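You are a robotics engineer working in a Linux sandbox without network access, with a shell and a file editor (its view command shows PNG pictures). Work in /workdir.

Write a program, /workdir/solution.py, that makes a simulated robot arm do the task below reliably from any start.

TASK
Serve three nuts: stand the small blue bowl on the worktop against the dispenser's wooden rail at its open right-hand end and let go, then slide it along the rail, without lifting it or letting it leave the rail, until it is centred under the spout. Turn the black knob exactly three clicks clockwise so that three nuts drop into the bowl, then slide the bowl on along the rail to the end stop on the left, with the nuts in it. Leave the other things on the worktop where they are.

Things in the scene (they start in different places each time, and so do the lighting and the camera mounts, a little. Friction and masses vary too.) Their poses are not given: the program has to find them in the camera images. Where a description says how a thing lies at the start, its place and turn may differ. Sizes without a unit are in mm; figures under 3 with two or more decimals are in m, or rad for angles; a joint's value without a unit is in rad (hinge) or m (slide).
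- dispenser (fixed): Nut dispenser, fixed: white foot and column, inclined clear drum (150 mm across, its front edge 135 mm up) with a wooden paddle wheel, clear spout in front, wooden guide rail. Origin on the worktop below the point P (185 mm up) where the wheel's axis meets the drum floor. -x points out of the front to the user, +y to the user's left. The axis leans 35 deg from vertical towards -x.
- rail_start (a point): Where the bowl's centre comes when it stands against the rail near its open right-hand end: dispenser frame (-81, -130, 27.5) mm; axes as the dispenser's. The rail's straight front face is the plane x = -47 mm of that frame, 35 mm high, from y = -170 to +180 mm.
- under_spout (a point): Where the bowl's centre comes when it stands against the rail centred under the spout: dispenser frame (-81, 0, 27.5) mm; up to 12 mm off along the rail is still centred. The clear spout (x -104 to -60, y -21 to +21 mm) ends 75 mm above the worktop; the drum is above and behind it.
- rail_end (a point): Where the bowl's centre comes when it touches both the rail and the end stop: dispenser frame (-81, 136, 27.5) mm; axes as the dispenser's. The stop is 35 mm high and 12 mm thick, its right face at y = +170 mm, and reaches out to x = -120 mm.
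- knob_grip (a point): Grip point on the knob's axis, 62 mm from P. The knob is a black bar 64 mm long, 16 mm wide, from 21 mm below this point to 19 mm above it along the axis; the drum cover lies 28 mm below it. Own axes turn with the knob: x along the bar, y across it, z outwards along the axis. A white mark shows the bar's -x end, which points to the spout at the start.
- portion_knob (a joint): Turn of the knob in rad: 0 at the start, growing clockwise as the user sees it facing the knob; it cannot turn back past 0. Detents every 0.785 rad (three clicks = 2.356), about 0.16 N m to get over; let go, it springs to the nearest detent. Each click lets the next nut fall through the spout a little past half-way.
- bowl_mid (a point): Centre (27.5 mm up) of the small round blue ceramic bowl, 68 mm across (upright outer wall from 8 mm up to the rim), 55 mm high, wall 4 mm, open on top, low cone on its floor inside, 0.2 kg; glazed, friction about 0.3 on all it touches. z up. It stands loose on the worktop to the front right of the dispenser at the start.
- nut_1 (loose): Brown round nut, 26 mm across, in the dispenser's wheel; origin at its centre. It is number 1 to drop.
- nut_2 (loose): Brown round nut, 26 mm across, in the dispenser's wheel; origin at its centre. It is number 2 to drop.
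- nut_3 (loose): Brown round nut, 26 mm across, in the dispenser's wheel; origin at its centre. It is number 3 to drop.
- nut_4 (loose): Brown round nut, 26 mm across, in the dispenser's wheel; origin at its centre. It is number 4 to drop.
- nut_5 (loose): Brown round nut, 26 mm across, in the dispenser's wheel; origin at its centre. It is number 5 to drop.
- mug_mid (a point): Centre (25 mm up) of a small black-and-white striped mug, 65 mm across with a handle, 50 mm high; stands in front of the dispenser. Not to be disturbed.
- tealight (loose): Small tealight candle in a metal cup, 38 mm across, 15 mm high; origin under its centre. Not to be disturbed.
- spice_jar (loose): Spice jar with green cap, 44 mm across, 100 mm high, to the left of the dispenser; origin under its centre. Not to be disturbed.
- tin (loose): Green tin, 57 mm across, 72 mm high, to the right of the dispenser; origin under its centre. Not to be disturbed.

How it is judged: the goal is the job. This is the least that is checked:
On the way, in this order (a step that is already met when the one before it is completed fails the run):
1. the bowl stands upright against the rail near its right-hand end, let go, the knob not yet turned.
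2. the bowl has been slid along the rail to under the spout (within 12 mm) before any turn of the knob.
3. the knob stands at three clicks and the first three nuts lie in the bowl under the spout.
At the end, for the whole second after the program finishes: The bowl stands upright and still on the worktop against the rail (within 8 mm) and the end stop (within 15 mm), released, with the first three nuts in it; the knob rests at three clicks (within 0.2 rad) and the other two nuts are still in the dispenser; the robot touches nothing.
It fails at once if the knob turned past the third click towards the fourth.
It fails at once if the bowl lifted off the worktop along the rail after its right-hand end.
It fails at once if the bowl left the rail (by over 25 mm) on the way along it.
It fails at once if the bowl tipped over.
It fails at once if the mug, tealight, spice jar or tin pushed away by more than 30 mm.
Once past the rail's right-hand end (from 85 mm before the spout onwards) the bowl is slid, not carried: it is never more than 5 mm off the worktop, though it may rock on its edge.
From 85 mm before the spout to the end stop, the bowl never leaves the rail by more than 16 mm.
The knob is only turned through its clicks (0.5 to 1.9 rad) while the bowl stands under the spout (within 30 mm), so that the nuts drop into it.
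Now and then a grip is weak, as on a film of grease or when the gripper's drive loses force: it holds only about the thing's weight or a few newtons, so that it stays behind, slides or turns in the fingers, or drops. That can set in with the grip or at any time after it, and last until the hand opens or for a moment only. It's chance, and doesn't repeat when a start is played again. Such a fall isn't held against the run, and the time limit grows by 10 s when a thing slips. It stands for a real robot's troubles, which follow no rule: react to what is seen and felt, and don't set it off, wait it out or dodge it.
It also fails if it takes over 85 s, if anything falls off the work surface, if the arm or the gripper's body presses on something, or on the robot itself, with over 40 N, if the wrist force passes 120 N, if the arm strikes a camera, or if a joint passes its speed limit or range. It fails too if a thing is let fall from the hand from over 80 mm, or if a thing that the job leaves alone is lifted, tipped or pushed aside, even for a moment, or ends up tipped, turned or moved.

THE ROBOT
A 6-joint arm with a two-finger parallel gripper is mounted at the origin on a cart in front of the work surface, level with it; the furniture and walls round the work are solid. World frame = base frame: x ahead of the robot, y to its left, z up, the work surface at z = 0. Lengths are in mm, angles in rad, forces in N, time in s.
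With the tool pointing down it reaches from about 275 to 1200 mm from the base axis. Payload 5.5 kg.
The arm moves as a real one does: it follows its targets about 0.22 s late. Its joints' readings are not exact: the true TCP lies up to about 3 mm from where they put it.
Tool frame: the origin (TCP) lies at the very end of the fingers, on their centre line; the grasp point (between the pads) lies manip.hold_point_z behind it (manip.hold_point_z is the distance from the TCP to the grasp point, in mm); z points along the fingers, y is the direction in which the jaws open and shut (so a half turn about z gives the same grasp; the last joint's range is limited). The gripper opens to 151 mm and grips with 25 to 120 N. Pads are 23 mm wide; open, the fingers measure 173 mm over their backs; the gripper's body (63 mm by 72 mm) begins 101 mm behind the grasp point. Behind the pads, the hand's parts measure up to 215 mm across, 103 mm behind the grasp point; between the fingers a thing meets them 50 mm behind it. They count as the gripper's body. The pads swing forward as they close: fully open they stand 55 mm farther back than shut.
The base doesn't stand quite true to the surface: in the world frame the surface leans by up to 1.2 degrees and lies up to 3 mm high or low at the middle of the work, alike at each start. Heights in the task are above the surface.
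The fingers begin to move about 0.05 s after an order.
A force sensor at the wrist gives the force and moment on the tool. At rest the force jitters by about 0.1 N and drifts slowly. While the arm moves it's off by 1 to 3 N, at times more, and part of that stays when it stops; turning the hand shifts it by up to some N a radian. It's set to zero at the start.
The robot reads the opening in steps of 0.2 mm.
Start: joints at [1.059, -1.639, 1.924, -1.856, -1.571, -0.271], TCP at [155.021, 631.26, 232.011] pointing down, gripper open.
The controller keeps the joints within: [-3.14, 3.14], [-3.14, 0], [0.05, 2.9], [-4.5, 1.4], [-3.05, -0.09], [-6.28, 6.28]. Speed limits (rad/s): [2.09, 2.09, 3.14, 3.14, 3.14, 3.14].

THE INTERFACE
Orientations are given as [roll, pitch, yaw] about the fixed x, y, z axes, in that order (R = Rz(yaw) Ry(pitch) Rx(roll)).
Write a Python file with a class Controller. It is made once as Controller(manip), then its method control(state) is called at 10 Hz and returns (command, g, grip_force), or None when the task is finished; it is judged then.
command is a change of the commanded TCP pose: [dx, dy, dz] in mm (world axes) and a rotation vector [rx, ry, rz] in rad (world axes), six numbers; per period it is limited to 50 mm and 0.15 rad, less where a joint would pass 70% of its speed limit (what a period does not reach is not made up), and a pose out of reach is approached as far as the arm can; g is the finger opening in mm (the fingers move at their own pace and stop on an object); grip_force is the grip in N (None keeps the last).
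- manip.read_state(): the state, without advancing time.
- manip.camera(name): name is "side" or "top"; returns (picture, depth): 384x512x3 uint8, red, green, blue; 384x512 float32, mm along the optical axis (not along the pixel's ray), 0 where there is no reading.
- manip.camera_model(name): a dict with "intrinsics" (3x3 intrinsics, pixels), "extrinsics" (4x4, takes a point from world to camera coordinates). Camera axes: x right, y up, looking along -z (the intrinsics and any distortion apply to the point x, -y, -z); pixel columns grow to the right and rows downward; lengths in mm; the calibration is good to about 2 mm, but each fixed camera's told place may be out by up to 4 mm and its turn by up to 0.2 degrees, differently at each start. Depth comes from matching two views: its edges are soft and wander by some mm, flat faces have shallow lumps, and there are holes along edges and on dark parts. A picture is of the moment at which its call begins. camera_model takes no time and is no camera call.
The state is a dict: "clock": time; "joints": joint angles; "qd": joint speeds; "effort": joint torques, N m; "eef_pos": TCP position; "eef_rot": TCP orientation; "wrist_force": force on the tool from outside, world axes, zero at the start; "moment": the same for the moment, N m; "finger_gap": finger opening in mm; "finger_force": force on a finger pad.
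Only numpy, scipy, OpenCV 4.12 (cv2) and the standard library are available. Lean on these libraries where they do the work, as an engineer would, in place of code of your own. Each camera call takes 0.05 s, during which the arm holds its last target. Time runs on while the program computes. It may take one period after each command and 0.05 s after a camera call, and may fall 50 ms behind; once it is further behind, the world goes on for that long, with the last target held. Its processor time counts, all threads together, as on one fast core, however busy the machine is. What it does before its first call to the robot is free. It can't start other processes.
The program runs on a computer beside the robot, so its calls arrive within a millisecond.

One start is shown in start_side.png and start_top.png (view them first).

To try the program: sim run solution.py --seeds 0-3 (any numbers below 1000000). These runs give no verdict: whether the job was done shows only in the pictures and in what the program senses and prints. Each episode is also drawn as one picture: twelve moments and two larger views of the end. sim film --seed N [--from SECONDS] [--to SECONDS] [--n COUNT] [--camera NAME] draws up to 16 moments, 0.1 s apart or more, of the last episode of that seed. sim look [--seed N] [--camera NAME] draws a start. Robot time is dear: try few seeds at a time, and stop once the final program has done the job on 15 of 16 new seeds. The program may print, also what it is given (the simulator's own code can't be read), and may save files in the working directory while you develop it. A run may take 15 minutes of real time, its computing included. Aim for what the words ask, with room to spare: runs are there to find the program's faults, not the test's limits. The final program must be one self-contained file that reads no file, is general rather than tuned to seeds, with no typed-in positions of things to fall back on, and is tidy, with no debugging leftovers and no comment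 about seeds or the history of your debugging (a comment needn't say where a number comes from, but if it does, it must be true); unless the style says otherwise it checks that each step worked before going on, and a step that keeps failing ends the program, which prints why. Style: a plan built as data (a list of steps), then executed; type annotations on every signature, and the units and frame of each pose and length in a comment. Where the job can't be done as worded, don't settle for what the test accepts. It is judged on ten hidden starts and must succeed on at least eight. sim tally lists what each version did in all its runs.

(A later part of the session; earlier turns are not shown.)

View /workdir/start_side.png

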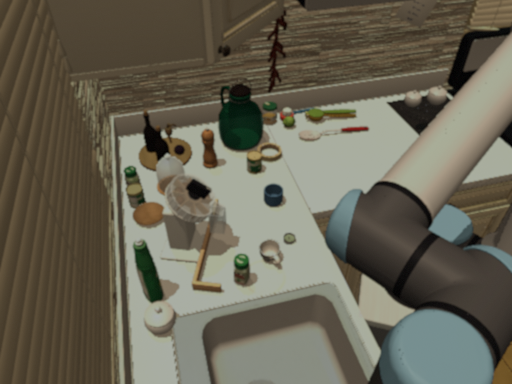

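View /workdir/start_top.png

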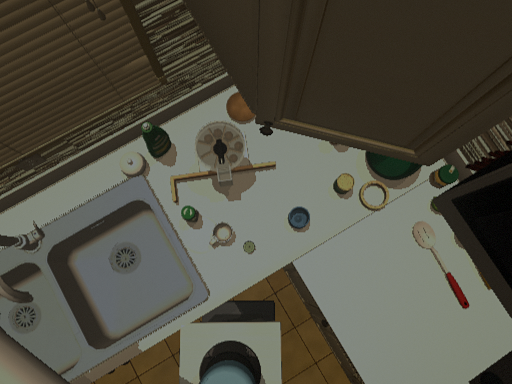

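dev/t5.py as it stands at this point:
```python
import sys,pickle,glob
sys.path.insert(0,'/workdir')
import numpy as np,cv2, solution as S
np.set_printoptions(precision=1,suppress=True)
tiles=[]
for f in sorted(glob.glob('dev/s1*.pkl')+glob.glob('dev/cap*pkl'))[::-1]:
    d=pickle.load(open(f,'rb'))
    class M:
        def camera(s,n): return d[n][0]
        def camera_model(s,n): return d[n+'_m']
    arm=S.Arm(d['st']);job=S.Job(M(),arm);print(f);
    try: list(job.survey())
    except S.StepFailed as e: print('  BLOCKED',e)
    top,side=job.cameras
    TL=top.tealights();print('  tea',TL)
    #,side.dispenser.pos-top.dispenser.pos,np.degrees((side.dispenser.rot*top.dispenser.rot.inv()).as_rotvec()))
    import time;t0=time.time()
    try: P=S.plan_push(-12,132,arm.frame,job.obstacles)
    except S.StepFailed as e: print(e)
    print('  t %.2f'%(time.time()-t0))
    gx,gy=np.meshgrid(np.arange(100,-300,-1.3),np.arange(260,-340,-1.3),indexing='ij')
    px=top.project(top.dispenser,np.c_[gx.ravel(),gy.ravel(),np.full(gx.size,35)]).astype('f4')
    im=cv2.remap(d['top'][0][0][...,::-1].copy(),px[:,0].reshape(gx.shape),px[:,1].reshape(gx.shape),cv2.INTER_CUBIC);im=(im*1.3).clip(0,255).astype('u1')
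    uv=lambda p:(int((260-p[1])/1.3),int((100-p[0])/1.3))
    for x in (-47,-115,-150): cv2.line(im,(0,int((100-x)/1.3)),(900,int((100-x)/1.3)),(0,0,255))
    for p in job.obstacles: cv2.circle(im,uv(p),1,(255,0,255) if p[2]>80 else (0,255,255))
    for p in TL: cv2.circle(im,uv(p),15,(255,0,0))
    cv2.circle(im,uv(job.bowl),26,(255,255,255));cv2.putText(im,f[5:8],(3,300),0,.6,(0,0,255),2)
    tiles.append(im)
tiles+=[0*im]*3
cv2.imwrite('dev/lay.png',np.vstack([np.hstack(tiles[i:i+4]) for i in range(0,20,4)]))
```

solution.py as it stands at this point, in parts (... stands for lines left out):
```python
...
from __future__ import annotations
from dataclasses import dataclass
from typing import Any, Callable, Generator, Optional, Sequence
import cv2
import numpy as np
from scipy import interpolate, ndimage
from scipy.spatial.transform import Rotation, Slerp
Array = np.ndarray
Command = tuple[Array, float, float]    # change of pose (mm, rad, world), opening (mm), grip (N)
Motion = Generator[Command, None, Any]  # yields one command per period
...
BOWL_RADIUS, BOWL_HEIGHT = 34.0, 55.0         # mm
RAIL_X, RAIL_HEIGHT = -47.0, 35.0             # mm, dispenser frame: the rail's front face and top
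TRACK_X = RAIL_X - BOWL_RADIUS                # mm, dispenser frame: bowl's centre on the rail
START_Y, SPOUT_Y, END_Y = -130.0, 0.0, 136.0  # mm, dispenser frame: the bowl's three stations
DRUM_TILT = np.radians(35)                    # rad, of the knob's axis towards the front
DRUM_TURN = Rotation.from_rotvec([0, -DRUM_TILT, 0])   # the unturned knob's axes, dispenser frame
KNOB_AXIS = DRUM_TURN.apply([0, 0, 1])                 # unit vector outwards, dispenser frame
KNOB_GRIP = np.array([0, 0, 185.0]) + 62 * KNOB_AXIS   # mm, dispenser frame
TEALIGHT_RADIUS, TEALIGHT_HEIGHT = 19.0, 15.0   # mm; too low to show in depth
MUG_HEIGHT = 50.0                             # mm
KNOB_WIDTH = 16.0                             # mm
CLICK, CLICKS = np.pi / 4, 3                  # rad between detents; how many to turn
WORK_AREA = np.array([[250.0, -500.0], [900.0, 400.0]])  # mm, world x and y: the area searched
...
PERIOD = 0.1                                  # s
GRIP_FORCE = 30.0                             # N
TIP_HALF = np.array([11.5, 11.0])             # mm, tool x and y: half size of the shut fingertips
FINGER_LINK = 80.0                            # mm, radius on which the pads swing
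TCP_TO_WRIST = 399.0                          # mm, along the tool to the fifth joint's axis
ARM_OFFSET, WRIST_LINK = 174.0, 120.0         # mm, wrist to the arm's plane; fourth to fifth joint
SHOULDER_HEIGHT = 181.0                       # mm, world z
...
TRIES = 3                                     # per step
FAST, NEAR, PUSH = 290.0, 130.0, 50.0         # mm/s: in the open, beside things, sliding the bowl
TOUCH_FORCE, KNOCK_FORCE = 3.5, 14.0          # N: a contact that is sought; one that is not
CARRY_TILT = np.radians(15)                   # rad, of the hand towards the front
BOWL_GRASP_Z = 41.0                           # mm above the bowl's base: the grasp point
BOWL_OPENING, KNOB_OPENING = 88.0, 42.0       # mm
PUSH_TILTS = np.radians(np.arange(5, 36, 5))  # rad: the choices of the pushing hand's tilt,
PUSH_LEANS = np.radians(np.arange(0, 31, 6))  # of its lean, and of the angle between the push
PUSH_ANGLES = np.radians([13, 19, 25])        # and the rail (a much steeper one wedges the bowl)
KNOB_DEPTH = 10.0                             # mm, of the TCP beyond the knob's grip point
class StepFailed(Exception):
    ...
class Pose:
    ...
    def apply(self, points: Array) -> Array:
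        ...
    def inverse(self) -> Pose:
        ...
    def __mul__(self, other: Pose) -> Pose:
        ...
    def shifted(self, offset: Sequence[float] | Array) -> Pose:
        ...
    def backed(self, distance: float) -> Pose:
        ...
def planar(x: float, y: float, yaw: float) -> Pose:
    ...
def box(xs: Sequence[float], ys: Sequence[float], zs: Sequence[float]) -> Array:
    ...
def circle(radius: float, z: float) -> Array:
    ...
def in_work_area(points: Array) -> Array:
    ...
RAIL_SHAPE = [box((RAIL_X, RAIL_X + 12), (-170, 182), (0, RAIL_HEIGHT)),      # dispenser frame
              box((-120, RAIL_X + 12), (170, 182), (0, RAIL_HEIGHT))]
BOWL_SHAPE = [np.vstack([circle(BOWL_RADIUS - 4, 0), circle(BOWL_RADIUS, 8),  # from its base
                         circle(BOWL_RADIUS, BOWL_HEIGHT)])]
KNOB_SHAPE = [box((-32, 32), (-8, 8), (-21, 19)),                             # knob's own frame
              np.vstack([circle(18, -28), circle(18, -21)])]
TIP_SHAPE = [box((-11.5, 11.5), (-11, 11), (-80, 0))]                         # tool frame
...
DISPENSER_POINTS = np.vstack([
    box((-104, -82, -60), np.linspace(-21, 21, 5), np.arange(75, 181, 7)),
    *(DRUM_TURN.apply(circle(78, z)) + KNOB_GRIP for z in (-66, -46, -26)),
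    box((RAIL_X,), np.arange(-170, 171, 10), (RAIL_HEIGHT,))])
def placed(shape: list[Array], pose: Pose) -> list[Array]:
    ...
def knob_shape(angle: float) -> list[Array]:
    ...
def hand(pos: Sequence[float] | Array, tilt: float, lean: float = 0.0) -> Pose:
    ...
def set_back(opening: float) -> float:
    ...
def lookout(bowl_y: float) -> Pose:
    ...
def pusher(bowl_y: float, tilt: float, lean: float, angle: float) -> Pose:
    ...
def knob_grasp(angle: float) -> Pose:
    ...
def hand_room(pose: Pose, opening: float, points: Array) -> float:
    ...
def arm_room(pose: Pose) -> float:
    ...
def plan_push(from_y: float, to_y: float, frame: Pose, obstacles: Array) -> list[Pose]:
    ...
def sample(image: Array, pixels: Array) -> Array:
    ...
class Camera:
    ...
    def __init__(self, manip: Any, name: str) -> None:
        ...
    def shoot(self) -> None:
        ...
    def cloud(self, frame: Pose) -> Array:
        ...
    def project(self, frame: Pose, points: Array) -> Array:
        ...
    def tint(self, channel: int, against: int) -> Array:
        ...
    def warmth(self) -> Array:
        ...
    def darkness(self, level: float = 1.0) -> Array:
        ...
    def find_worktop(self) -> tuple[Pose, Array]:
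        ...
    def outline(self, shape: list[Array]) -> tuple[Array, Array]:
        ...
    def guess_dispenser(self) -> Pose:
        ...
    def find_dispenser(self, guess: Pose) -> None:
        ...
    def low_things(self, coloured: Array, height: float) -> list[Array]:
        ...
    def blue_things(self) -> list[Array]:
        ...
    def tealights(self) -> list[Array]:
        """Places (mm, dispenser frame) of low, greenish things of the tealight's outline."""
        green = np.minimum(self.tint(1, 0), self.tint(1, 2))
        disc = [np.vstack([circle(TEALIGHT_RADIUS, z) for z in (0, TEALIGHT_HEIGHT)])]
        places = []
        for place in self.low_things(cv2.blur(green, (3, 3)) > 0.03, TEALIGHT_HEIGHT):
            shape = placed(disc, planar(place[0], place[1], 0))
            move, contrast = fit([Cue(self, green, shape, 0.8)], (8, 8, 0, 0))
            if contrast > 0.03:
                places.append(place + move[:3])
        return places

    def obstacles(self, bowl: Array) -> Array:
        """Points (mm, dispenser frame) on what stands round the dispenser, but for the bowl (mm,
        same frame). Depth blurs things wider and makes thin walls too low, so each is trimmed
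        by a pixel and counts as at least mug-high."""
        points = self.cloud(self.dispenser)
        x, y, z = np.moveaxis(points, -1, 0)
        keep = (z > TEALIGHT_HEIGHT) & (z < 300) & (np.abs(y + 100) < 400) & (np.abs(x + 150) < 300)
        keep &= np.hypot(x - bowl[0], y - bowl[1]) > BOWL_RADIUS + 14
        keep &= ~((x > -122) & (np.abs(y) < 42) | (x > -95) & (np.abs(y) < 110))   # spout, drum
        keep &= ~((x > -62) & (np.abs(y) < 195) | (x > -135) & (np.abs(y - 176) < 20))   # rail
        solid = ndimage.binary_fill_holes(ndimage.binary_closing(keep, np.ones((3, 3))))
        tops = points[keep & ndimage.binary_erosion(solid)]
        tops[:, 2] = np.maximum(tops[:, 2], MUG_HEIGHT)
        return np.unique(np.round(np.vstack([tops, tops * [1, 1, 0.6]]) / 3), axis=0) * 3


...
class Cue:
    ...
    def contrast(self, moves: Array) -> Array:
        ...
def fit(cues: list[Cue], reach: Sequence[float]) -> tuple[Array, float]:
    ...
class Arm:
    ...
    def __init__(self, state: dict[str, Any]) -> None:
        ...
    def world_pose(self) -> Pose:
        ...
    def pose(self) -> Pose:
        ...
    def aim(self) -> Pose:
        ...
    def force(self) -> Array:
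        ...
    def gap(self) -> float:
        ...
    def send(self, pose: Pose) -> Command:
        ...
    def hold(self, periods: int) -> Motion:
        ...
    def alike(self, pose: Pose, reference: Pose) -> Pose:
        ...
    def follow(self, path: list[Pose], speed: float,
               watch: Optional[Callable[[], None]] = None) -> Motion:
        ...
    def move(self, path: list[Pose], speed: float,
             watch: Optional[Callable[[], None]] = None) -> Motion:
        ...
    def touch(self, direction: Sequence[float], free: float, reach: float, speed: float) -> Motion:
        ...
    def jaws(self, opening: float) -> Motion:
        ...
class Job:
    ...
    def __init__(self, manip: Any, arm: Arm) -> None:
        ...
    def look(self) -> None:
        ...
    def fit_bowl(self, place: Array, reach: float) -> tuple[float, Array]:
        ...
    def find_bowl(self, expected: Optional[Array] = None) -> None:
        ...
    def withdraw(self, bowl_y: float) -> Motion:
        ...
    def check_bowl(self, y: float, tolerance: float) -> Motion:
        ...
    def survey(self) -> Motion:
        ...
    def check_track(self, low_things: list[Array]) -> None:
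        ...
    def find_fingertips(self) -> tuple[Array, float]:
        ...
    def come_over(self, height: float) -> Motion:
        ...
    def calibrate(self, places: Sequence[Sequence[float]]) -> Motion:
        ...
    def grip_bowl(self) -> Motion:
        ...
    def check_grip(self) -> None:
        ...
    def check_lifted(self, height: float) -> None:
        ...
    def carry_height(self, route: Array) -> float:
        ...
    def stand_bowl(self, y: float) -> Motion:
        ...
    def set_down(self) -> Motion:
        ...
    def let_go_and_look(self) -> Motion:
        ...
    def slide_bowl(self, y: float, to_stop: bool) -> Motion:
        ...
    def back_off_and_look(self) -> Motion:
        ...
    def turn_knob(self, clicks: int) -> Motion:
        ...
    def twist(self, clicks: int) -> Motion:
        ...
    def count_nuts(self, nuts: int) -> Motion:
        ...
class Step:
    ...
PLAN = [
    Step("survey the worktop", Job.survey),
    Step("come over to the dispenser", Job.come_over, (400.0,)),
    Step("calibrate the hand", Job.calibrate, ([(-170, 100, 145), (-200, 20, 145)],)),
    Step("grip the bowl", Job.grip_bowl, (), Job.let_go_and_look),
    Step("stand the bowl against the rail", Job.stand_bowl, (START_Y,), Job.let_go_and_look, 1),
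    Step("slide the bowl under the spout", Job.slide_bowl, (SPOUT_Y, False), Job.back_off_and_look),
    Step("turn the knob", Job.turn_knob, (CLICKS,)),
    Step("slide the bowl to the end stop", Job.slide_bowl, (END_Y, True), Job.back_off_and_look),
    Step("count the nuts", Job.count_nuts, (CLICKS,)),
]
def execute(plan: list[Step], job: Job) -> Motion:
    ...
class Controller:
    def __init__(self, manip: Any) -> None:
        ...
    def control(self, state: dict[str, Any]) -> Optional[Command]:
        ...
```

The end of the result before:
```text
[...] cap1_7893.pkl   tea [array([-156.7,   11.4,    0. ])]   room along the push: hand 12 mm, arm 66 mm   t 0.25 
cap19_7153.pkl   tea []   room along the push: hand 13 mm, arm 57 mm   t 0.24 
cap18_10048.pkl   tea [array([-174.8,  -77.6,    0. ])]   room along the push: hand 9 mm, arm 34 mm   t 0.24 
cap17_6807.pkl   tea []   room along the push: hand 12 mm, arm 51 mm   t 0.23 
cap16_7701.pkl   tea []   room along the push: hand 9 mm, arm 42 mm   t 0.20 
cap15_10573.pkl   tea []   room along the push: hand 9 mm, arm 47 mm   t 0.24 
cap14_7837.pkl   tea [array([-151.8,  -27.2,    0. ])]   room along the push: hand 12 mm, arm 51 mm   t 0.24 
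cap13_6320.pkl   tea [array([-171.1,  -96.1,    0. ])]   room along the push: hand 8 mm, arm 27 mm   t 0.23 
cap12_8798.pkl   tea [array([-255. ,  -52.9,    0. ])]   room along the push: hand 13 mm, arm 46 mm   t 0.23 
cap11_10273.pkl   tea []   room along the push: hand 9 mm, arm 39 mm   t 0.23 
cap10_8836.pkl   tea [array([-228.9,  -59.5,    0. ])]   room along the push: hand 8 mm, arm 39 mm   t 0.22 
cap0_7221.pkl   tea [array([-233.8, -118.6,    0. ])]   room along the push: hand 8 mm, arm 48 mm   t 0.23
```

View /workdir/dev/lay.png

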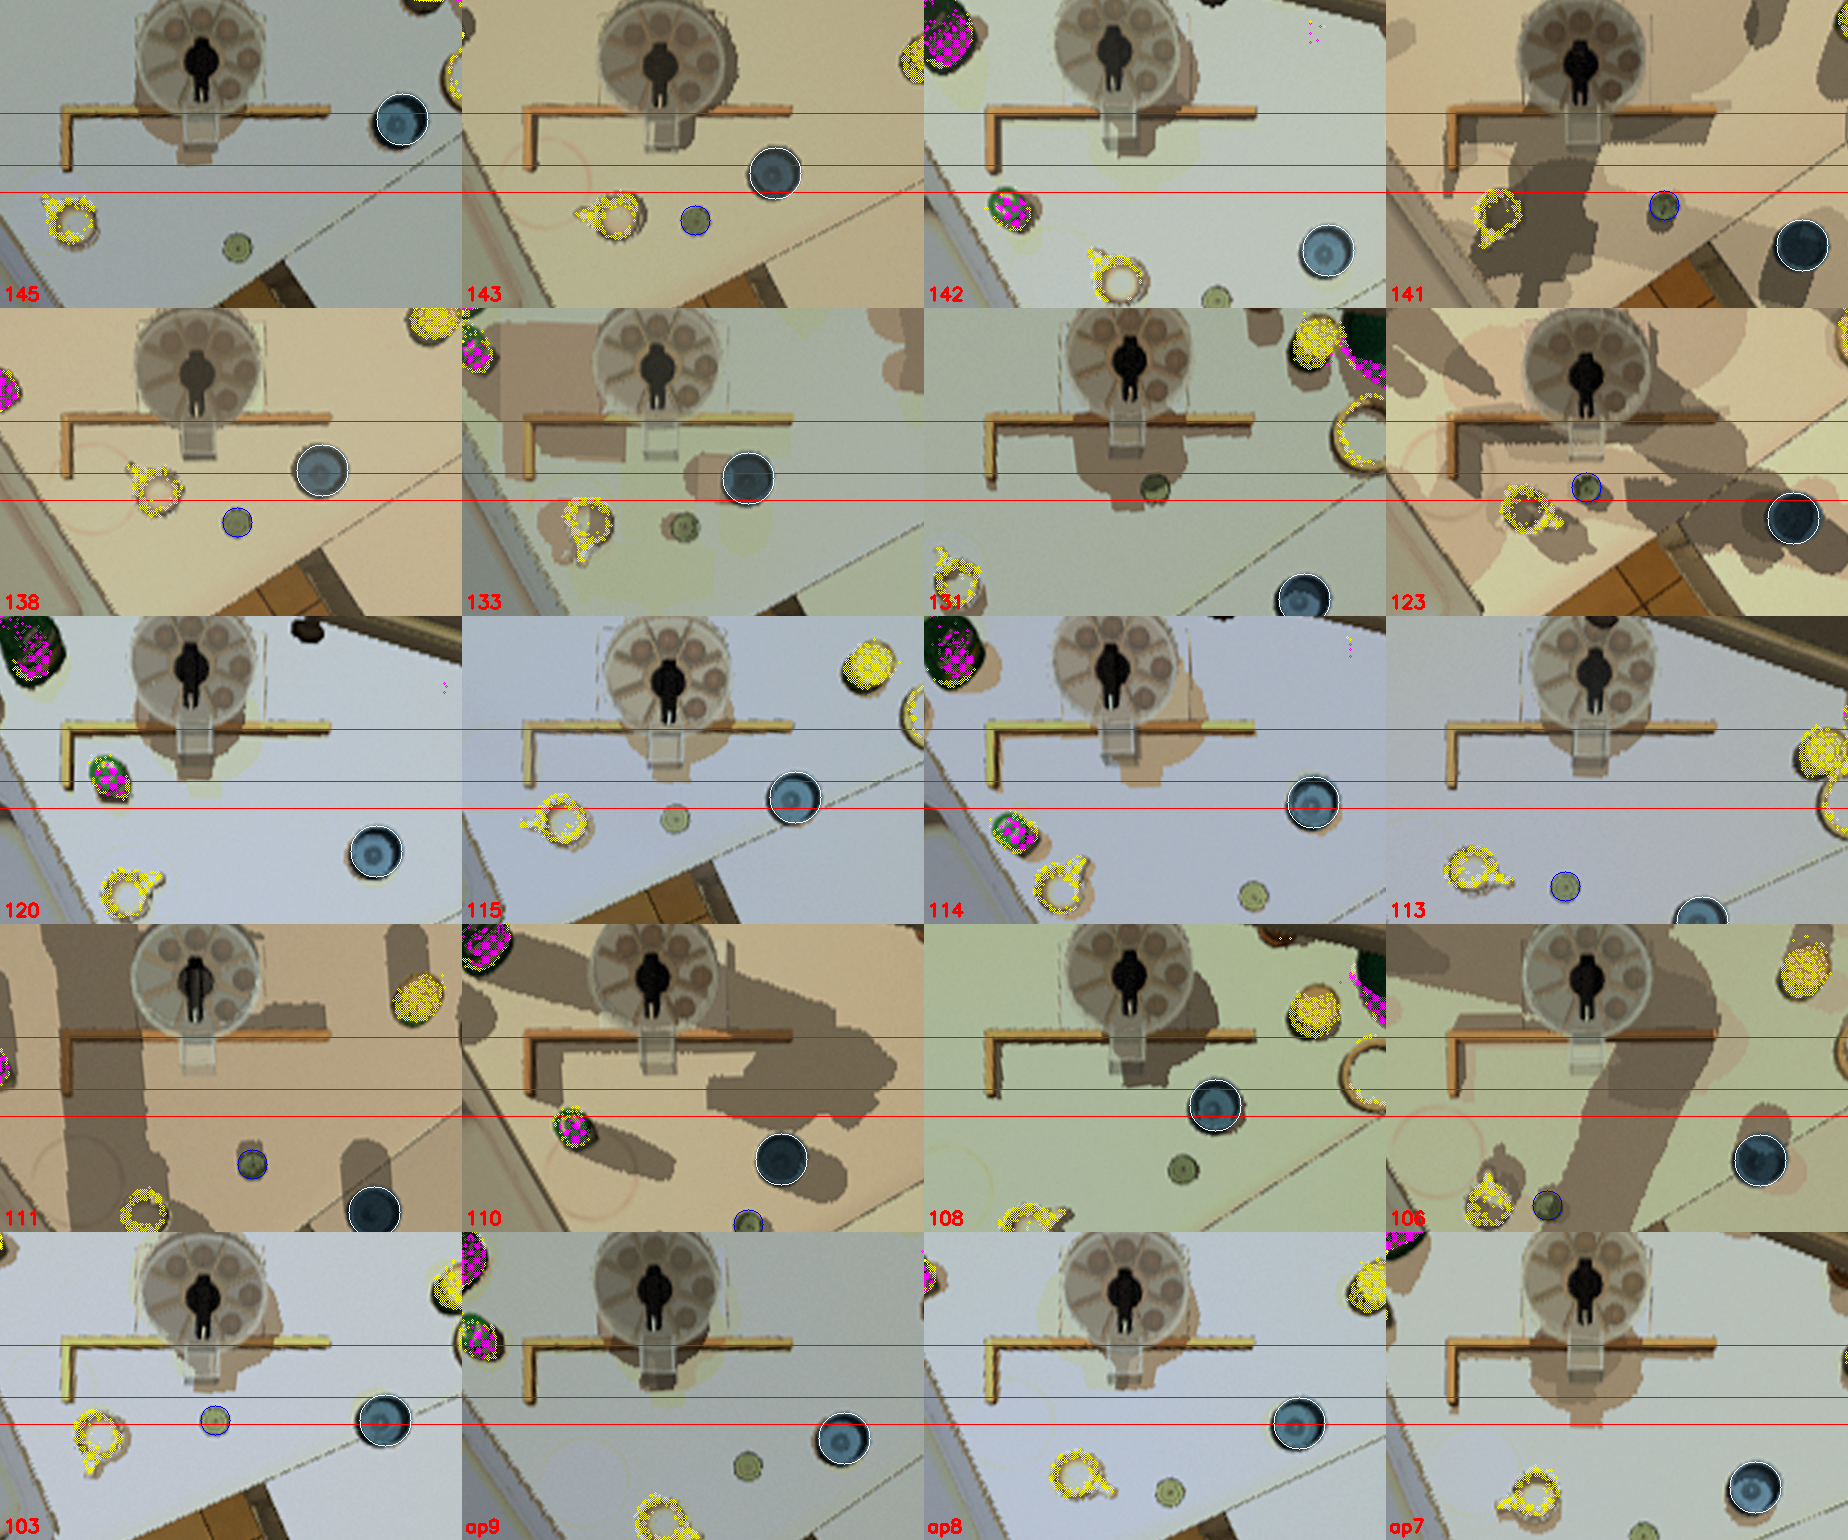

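```bash
cd /workdir; python3 - <<'E'
s=open('solution.py').read()
s=s.replace("green = np.minimum(self.tint(1, 0), self.tint(1, 2))","green = (self.tint(1, 0) + self.tint(1, 2)) / 2")
s=s.replace("cv2.blur(green, (3, 3)) > 0.03,","cv2.blur(green, (3, 3)) > 0.05,")
s=s.replace("        solid = ndimage.binary_fill_holes(","        keep = ndimage.binary_opening(keep, np.ones((2, 2)))\n        solid = ndimage.binary_fill_holes(")
s=s.replace("            if contrast > 0.03:\n","            print('   tl',(place+move[:3]).round(),round(contrast,3))\n            if contrast > 0.03:\n")
open('solution.py','w').write(s)
E
sed -i "s/TL=top.tealights();print('  tea',TL)/TL=[]/" dev/t5.py; python3 dev/t5.py | grep -v 'dispenser\| t 0' | tr '\n' ' ' | sed 's/dev\//\n/g'; sed -i "/print('   tl'/d" solution.py
```

```text

s145.pkl    tl [299.  99.   0.] 0.015    tl [ -45. -251.    0.] 0.031    tl [-221.  -50.    0.] 0.182   room along the push: hand 12 mm, arm 45 mm 
s143.pkl    tl [-186.  -43.    0.] 0.112   room along the push: hand 8 mm, arm 46 mm 
s142.pkl    tl [ 16. 220.   0.] 0.009    tl [-289. -121.    0.] 0.148   room along the push: hand 13 mm, arm 58 mm 
s141.pkl    tl [291.  63.   0.] 0.006    tl [-167. -102.    0.] 0.162   room along the push: hand 9 mm, arm 37 mm 
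s138.pkl    tl [-179.  -49.    0.] 0.105   BLOCKED something stands 10 mm into the bowl's way, +81 mm along the rail from the spout   room along the push: hand -7 mm, arm 17 mm there is no room for the hand along the rail 
s133.pkl    tl [-183.  -29.    0.] 0.109   room along the push: hand 11 mm, arm 39 mm 
s131.pkl    tl [-130.  -43.    0.] 0.165   room along the push: hand 12 mm, arm 61 mm 
s123.pkl    tl [307.  90.   0.] 0.025    tl [-134.   -1.    0.] 0.156   room along the push: hand 4 mm, arm 35 mm 
s120.pkl    tl [178. -62.   0.] 0.009    tl [ 15. 208.   0.] 0.031    tl [-66. -63.   0.] 0.038    tl [-46. 112.   0.] 0.051    tl [-47. 169.   0.] 0.093    tl [-117.  -12.    0.] 0.033    tl [-218. -235.    0.] 0.017    tl [-389.   25.    0.] 0.216   BLOCKED something stands 34 mm into the bowl's way, -51 mm along the rail from the spout   room along the push: hand -1 mm, arm 64 mm there is no room for the hand along the rail 
s115.pkl    tl [329.  45.   0.] 0.011    tl [ -41. -339.    0.] 0.045    tl [-51. -73.   0.] 0.024    tl [-129. -183.    0.] 0.022    tl [-162.  -18.    0.] 0.169   room along the push: hand 13 mm, arm 63 mm 
s114.pkl    tl [189. -32.   0.] 0.008    tl [ 30. 185.   0.] 0.022    tl [-47. -62.   0.] 0.007    tl [-45. 169.   0.] 0.111    tl [ -71. -455.    0.] 0.045    tl [-133. -255.    0.] 0.027    tl [-255.   57.    0.] 0.033    tl [-262. -169.    0.] 0.213   BLOCKED something stands 4 mm into the bowl's way, +136 mm along the rail from the spout   room along the push: hand 13 mm, arm 48 mm 
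s113.pkl    tl [196.  61.   0.] 0.007    tl [ -91. -331.    0.] 0.036    tl [ -97. -323.    0.] 0.038    tl [-252.   27.    0.] 0.185    tl [-291. -159.    0.] 0.02   room along the push: hand 13 mm, arm 58 mm 
s111.pkl    tl [ 40. 328.   0.] 0.149    tl [-213.  -68.    0.] 0.163   room along the push: hand 12 mm, arm 32 mm 
s110.pkl    tl [211. -42.   0.] 0.013    tl [-291. -112.    0.] 0.159   room along the push: hand 6 mm, arm 45 mm 
s108.pkl    tl [-216.  -78.    0.] 0.123   room along the push: hand 13 mm, arm 57 mm 
s106.pkl    tl [-267.   50.    0.] 0.154   room along the push: hand 12 mm, arm 60 mm 
s103.pkl    tl [297.  41.   0.] 0.017    tl [195. 301.   0.] 0.045    tl [   4. -351.    0.] 0.052    tl [-47. 167.   0.] 0.094    tl [-136. -248.    0.] 0.021    tl [-145.  -20.    0.] 0.201   BLOCKED something stands 7 mm into the bowl's way, +136 mm along the rail from the spout   room along the push: hand 12 mm, arm 62 mm 
cap9_9826.pkl    tl [208.   4.   0.] 0.009    tl [ 29. 255.   0.] 0.025    tl [-48. 121.   0.] 0.041    tl [-26. -88.   0.] 0.034    tl [-66. -58.   0.] 0.037    tl [-108.  -13.    0.] 0.043    tl [-176. -225.    0.] 0.017    tl [-203. -112.    0.] 0.191   BLOCKED something stands 34 mm into the bowl's way, -47 mm along the rail from the spout   room along the push: hand 10 mm, arm 33 mm 
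cap8_3469.pkl    tl [282.  -3.   0.] 0.007    tl [  49. -411.    0.] 0.005    tl [ -16. -433.    0.] 0.036    tl [ -87. -382.    0.] 0.045    tl [-27. 100.   0.] 0.042    tl [-141. -238.    0.] 0.022    tl [-238.  -60.    0.] 0.216   room along the push: hand 12 mm, arm 58 mm 
cap7_11001.pkl    tl [212. -49.   0.] 0.013    tl [ 95. 246.   0.] 0.055    tl [-295.  -76.    0.] 0.177   room along the push: hand 12 mm, arm 49 mm 
cap6_10177.pkl    tl [260.  42.   0.] 0.014    tl [-132. -108.    0.] 0.02    tl [-245.  -48.    0.] 0.181   room along the push: hand 12 mm, arm 43 mm 
cap5_7452.pkl    tl [244.  70.   0.] 0.006    tl [ 90. 324.   0.] 0.044    tl [-47. 168.   0.] 0.09    tl [-160. -123.    0.] 0.023    tl [-205.   -5.    0.] 0.209   BLOCKED something stands 7 mm into the bowl's way, +136 mm along the rail from the spout   room along the push: hand 12 mm, arm 46 mm 
cap4_6377.pkl    tl [307.  54.   0.] 0.007    tl [223. 308.   0.] 0.03    tl [ -16. -333.    0.] 0.056    tl [-144. -128.    0.] 0.026    tl [-190.   -8.    0.] 0.21   room along the push: hand 12 mm, arm 64 mm 
cap3_6481.pkl    tl [-235.  -49.    0.] 0.123   room along the push: hand 13 mm, arm 51 mm 
cap2_7111.pkl    tl [331. 127.   0.] 0.01    tl [-139.  -31.    0.] 0.14   room along the push: hand 11 mm, arm 36 mm 
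cap1_7893.pkl    tl [-157.   11.    0.] 0.125   room along the push: hand 12 mm, arm 66 mm 
cap19_7153.pkl    tl [-234.  -94.    0.] 0.099   room along the push: hand 13 mm, arm 57 mm 
cap18_10048.pkl    tl [-175.  -78.    0.] 0.124   room along the push: hand 9 mm, arm 34 mm 
cap17_6807.pkl    tl [-245.  -70.    0.] 0.104   room along the push: hand 12 mm, arm 51 mm 
cap16_7701.pkl    tl [242. -12.   0.] 0.009    tl [-206.  -82.    0.] 0.189    tl [-218. -172.    0.] 0.014   room along the push: hand 9 mm, arm 42 mm 
cap15_10573.pkl    tl [250.  54.   0.] 0.017    tl [ 40. 307.   0.] 0.049    tl [-49. 169.   0.] 0.06    tl [-174. -209.    0.] 0.018    tl [-226.  -96.    0.] 0.183   BLOCKED something stands 7 mm into the bowl's way, +136 mm along the rail from the spout   room along the push: hand 9 mm, arm 47 mm 
cap14_7837.pkl    tl [-152.  -27.    0.] 0.134   room along the push: hand 12 mm, arm 51 mm 
cap13_6320.pkl    tl [-171.  -96.    0.] 0.104   room along the push: hand 8 mm, arm 27 mm 
cap12_8798.pkl    tl [-255.  -53.    0.] 0.135   room along the push: hand 13 mm, arm 46 mm 
cap11_10273.pkl    tl [-154. -118.    0.] 0.027    tl [-220.  -99.    0.] 0.175   room along the push: hand 9 mm, arm 39 mm 
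cap10_8836.pkl    tl [-229.  -59.    0.] 0.107   room along the push: hand 8 mm, arm 39 mm 
cap0_7221.pkl    tl [-234. -119.    0.] 0.124   room along the push: hand 8 mm, arm 45 mm
```

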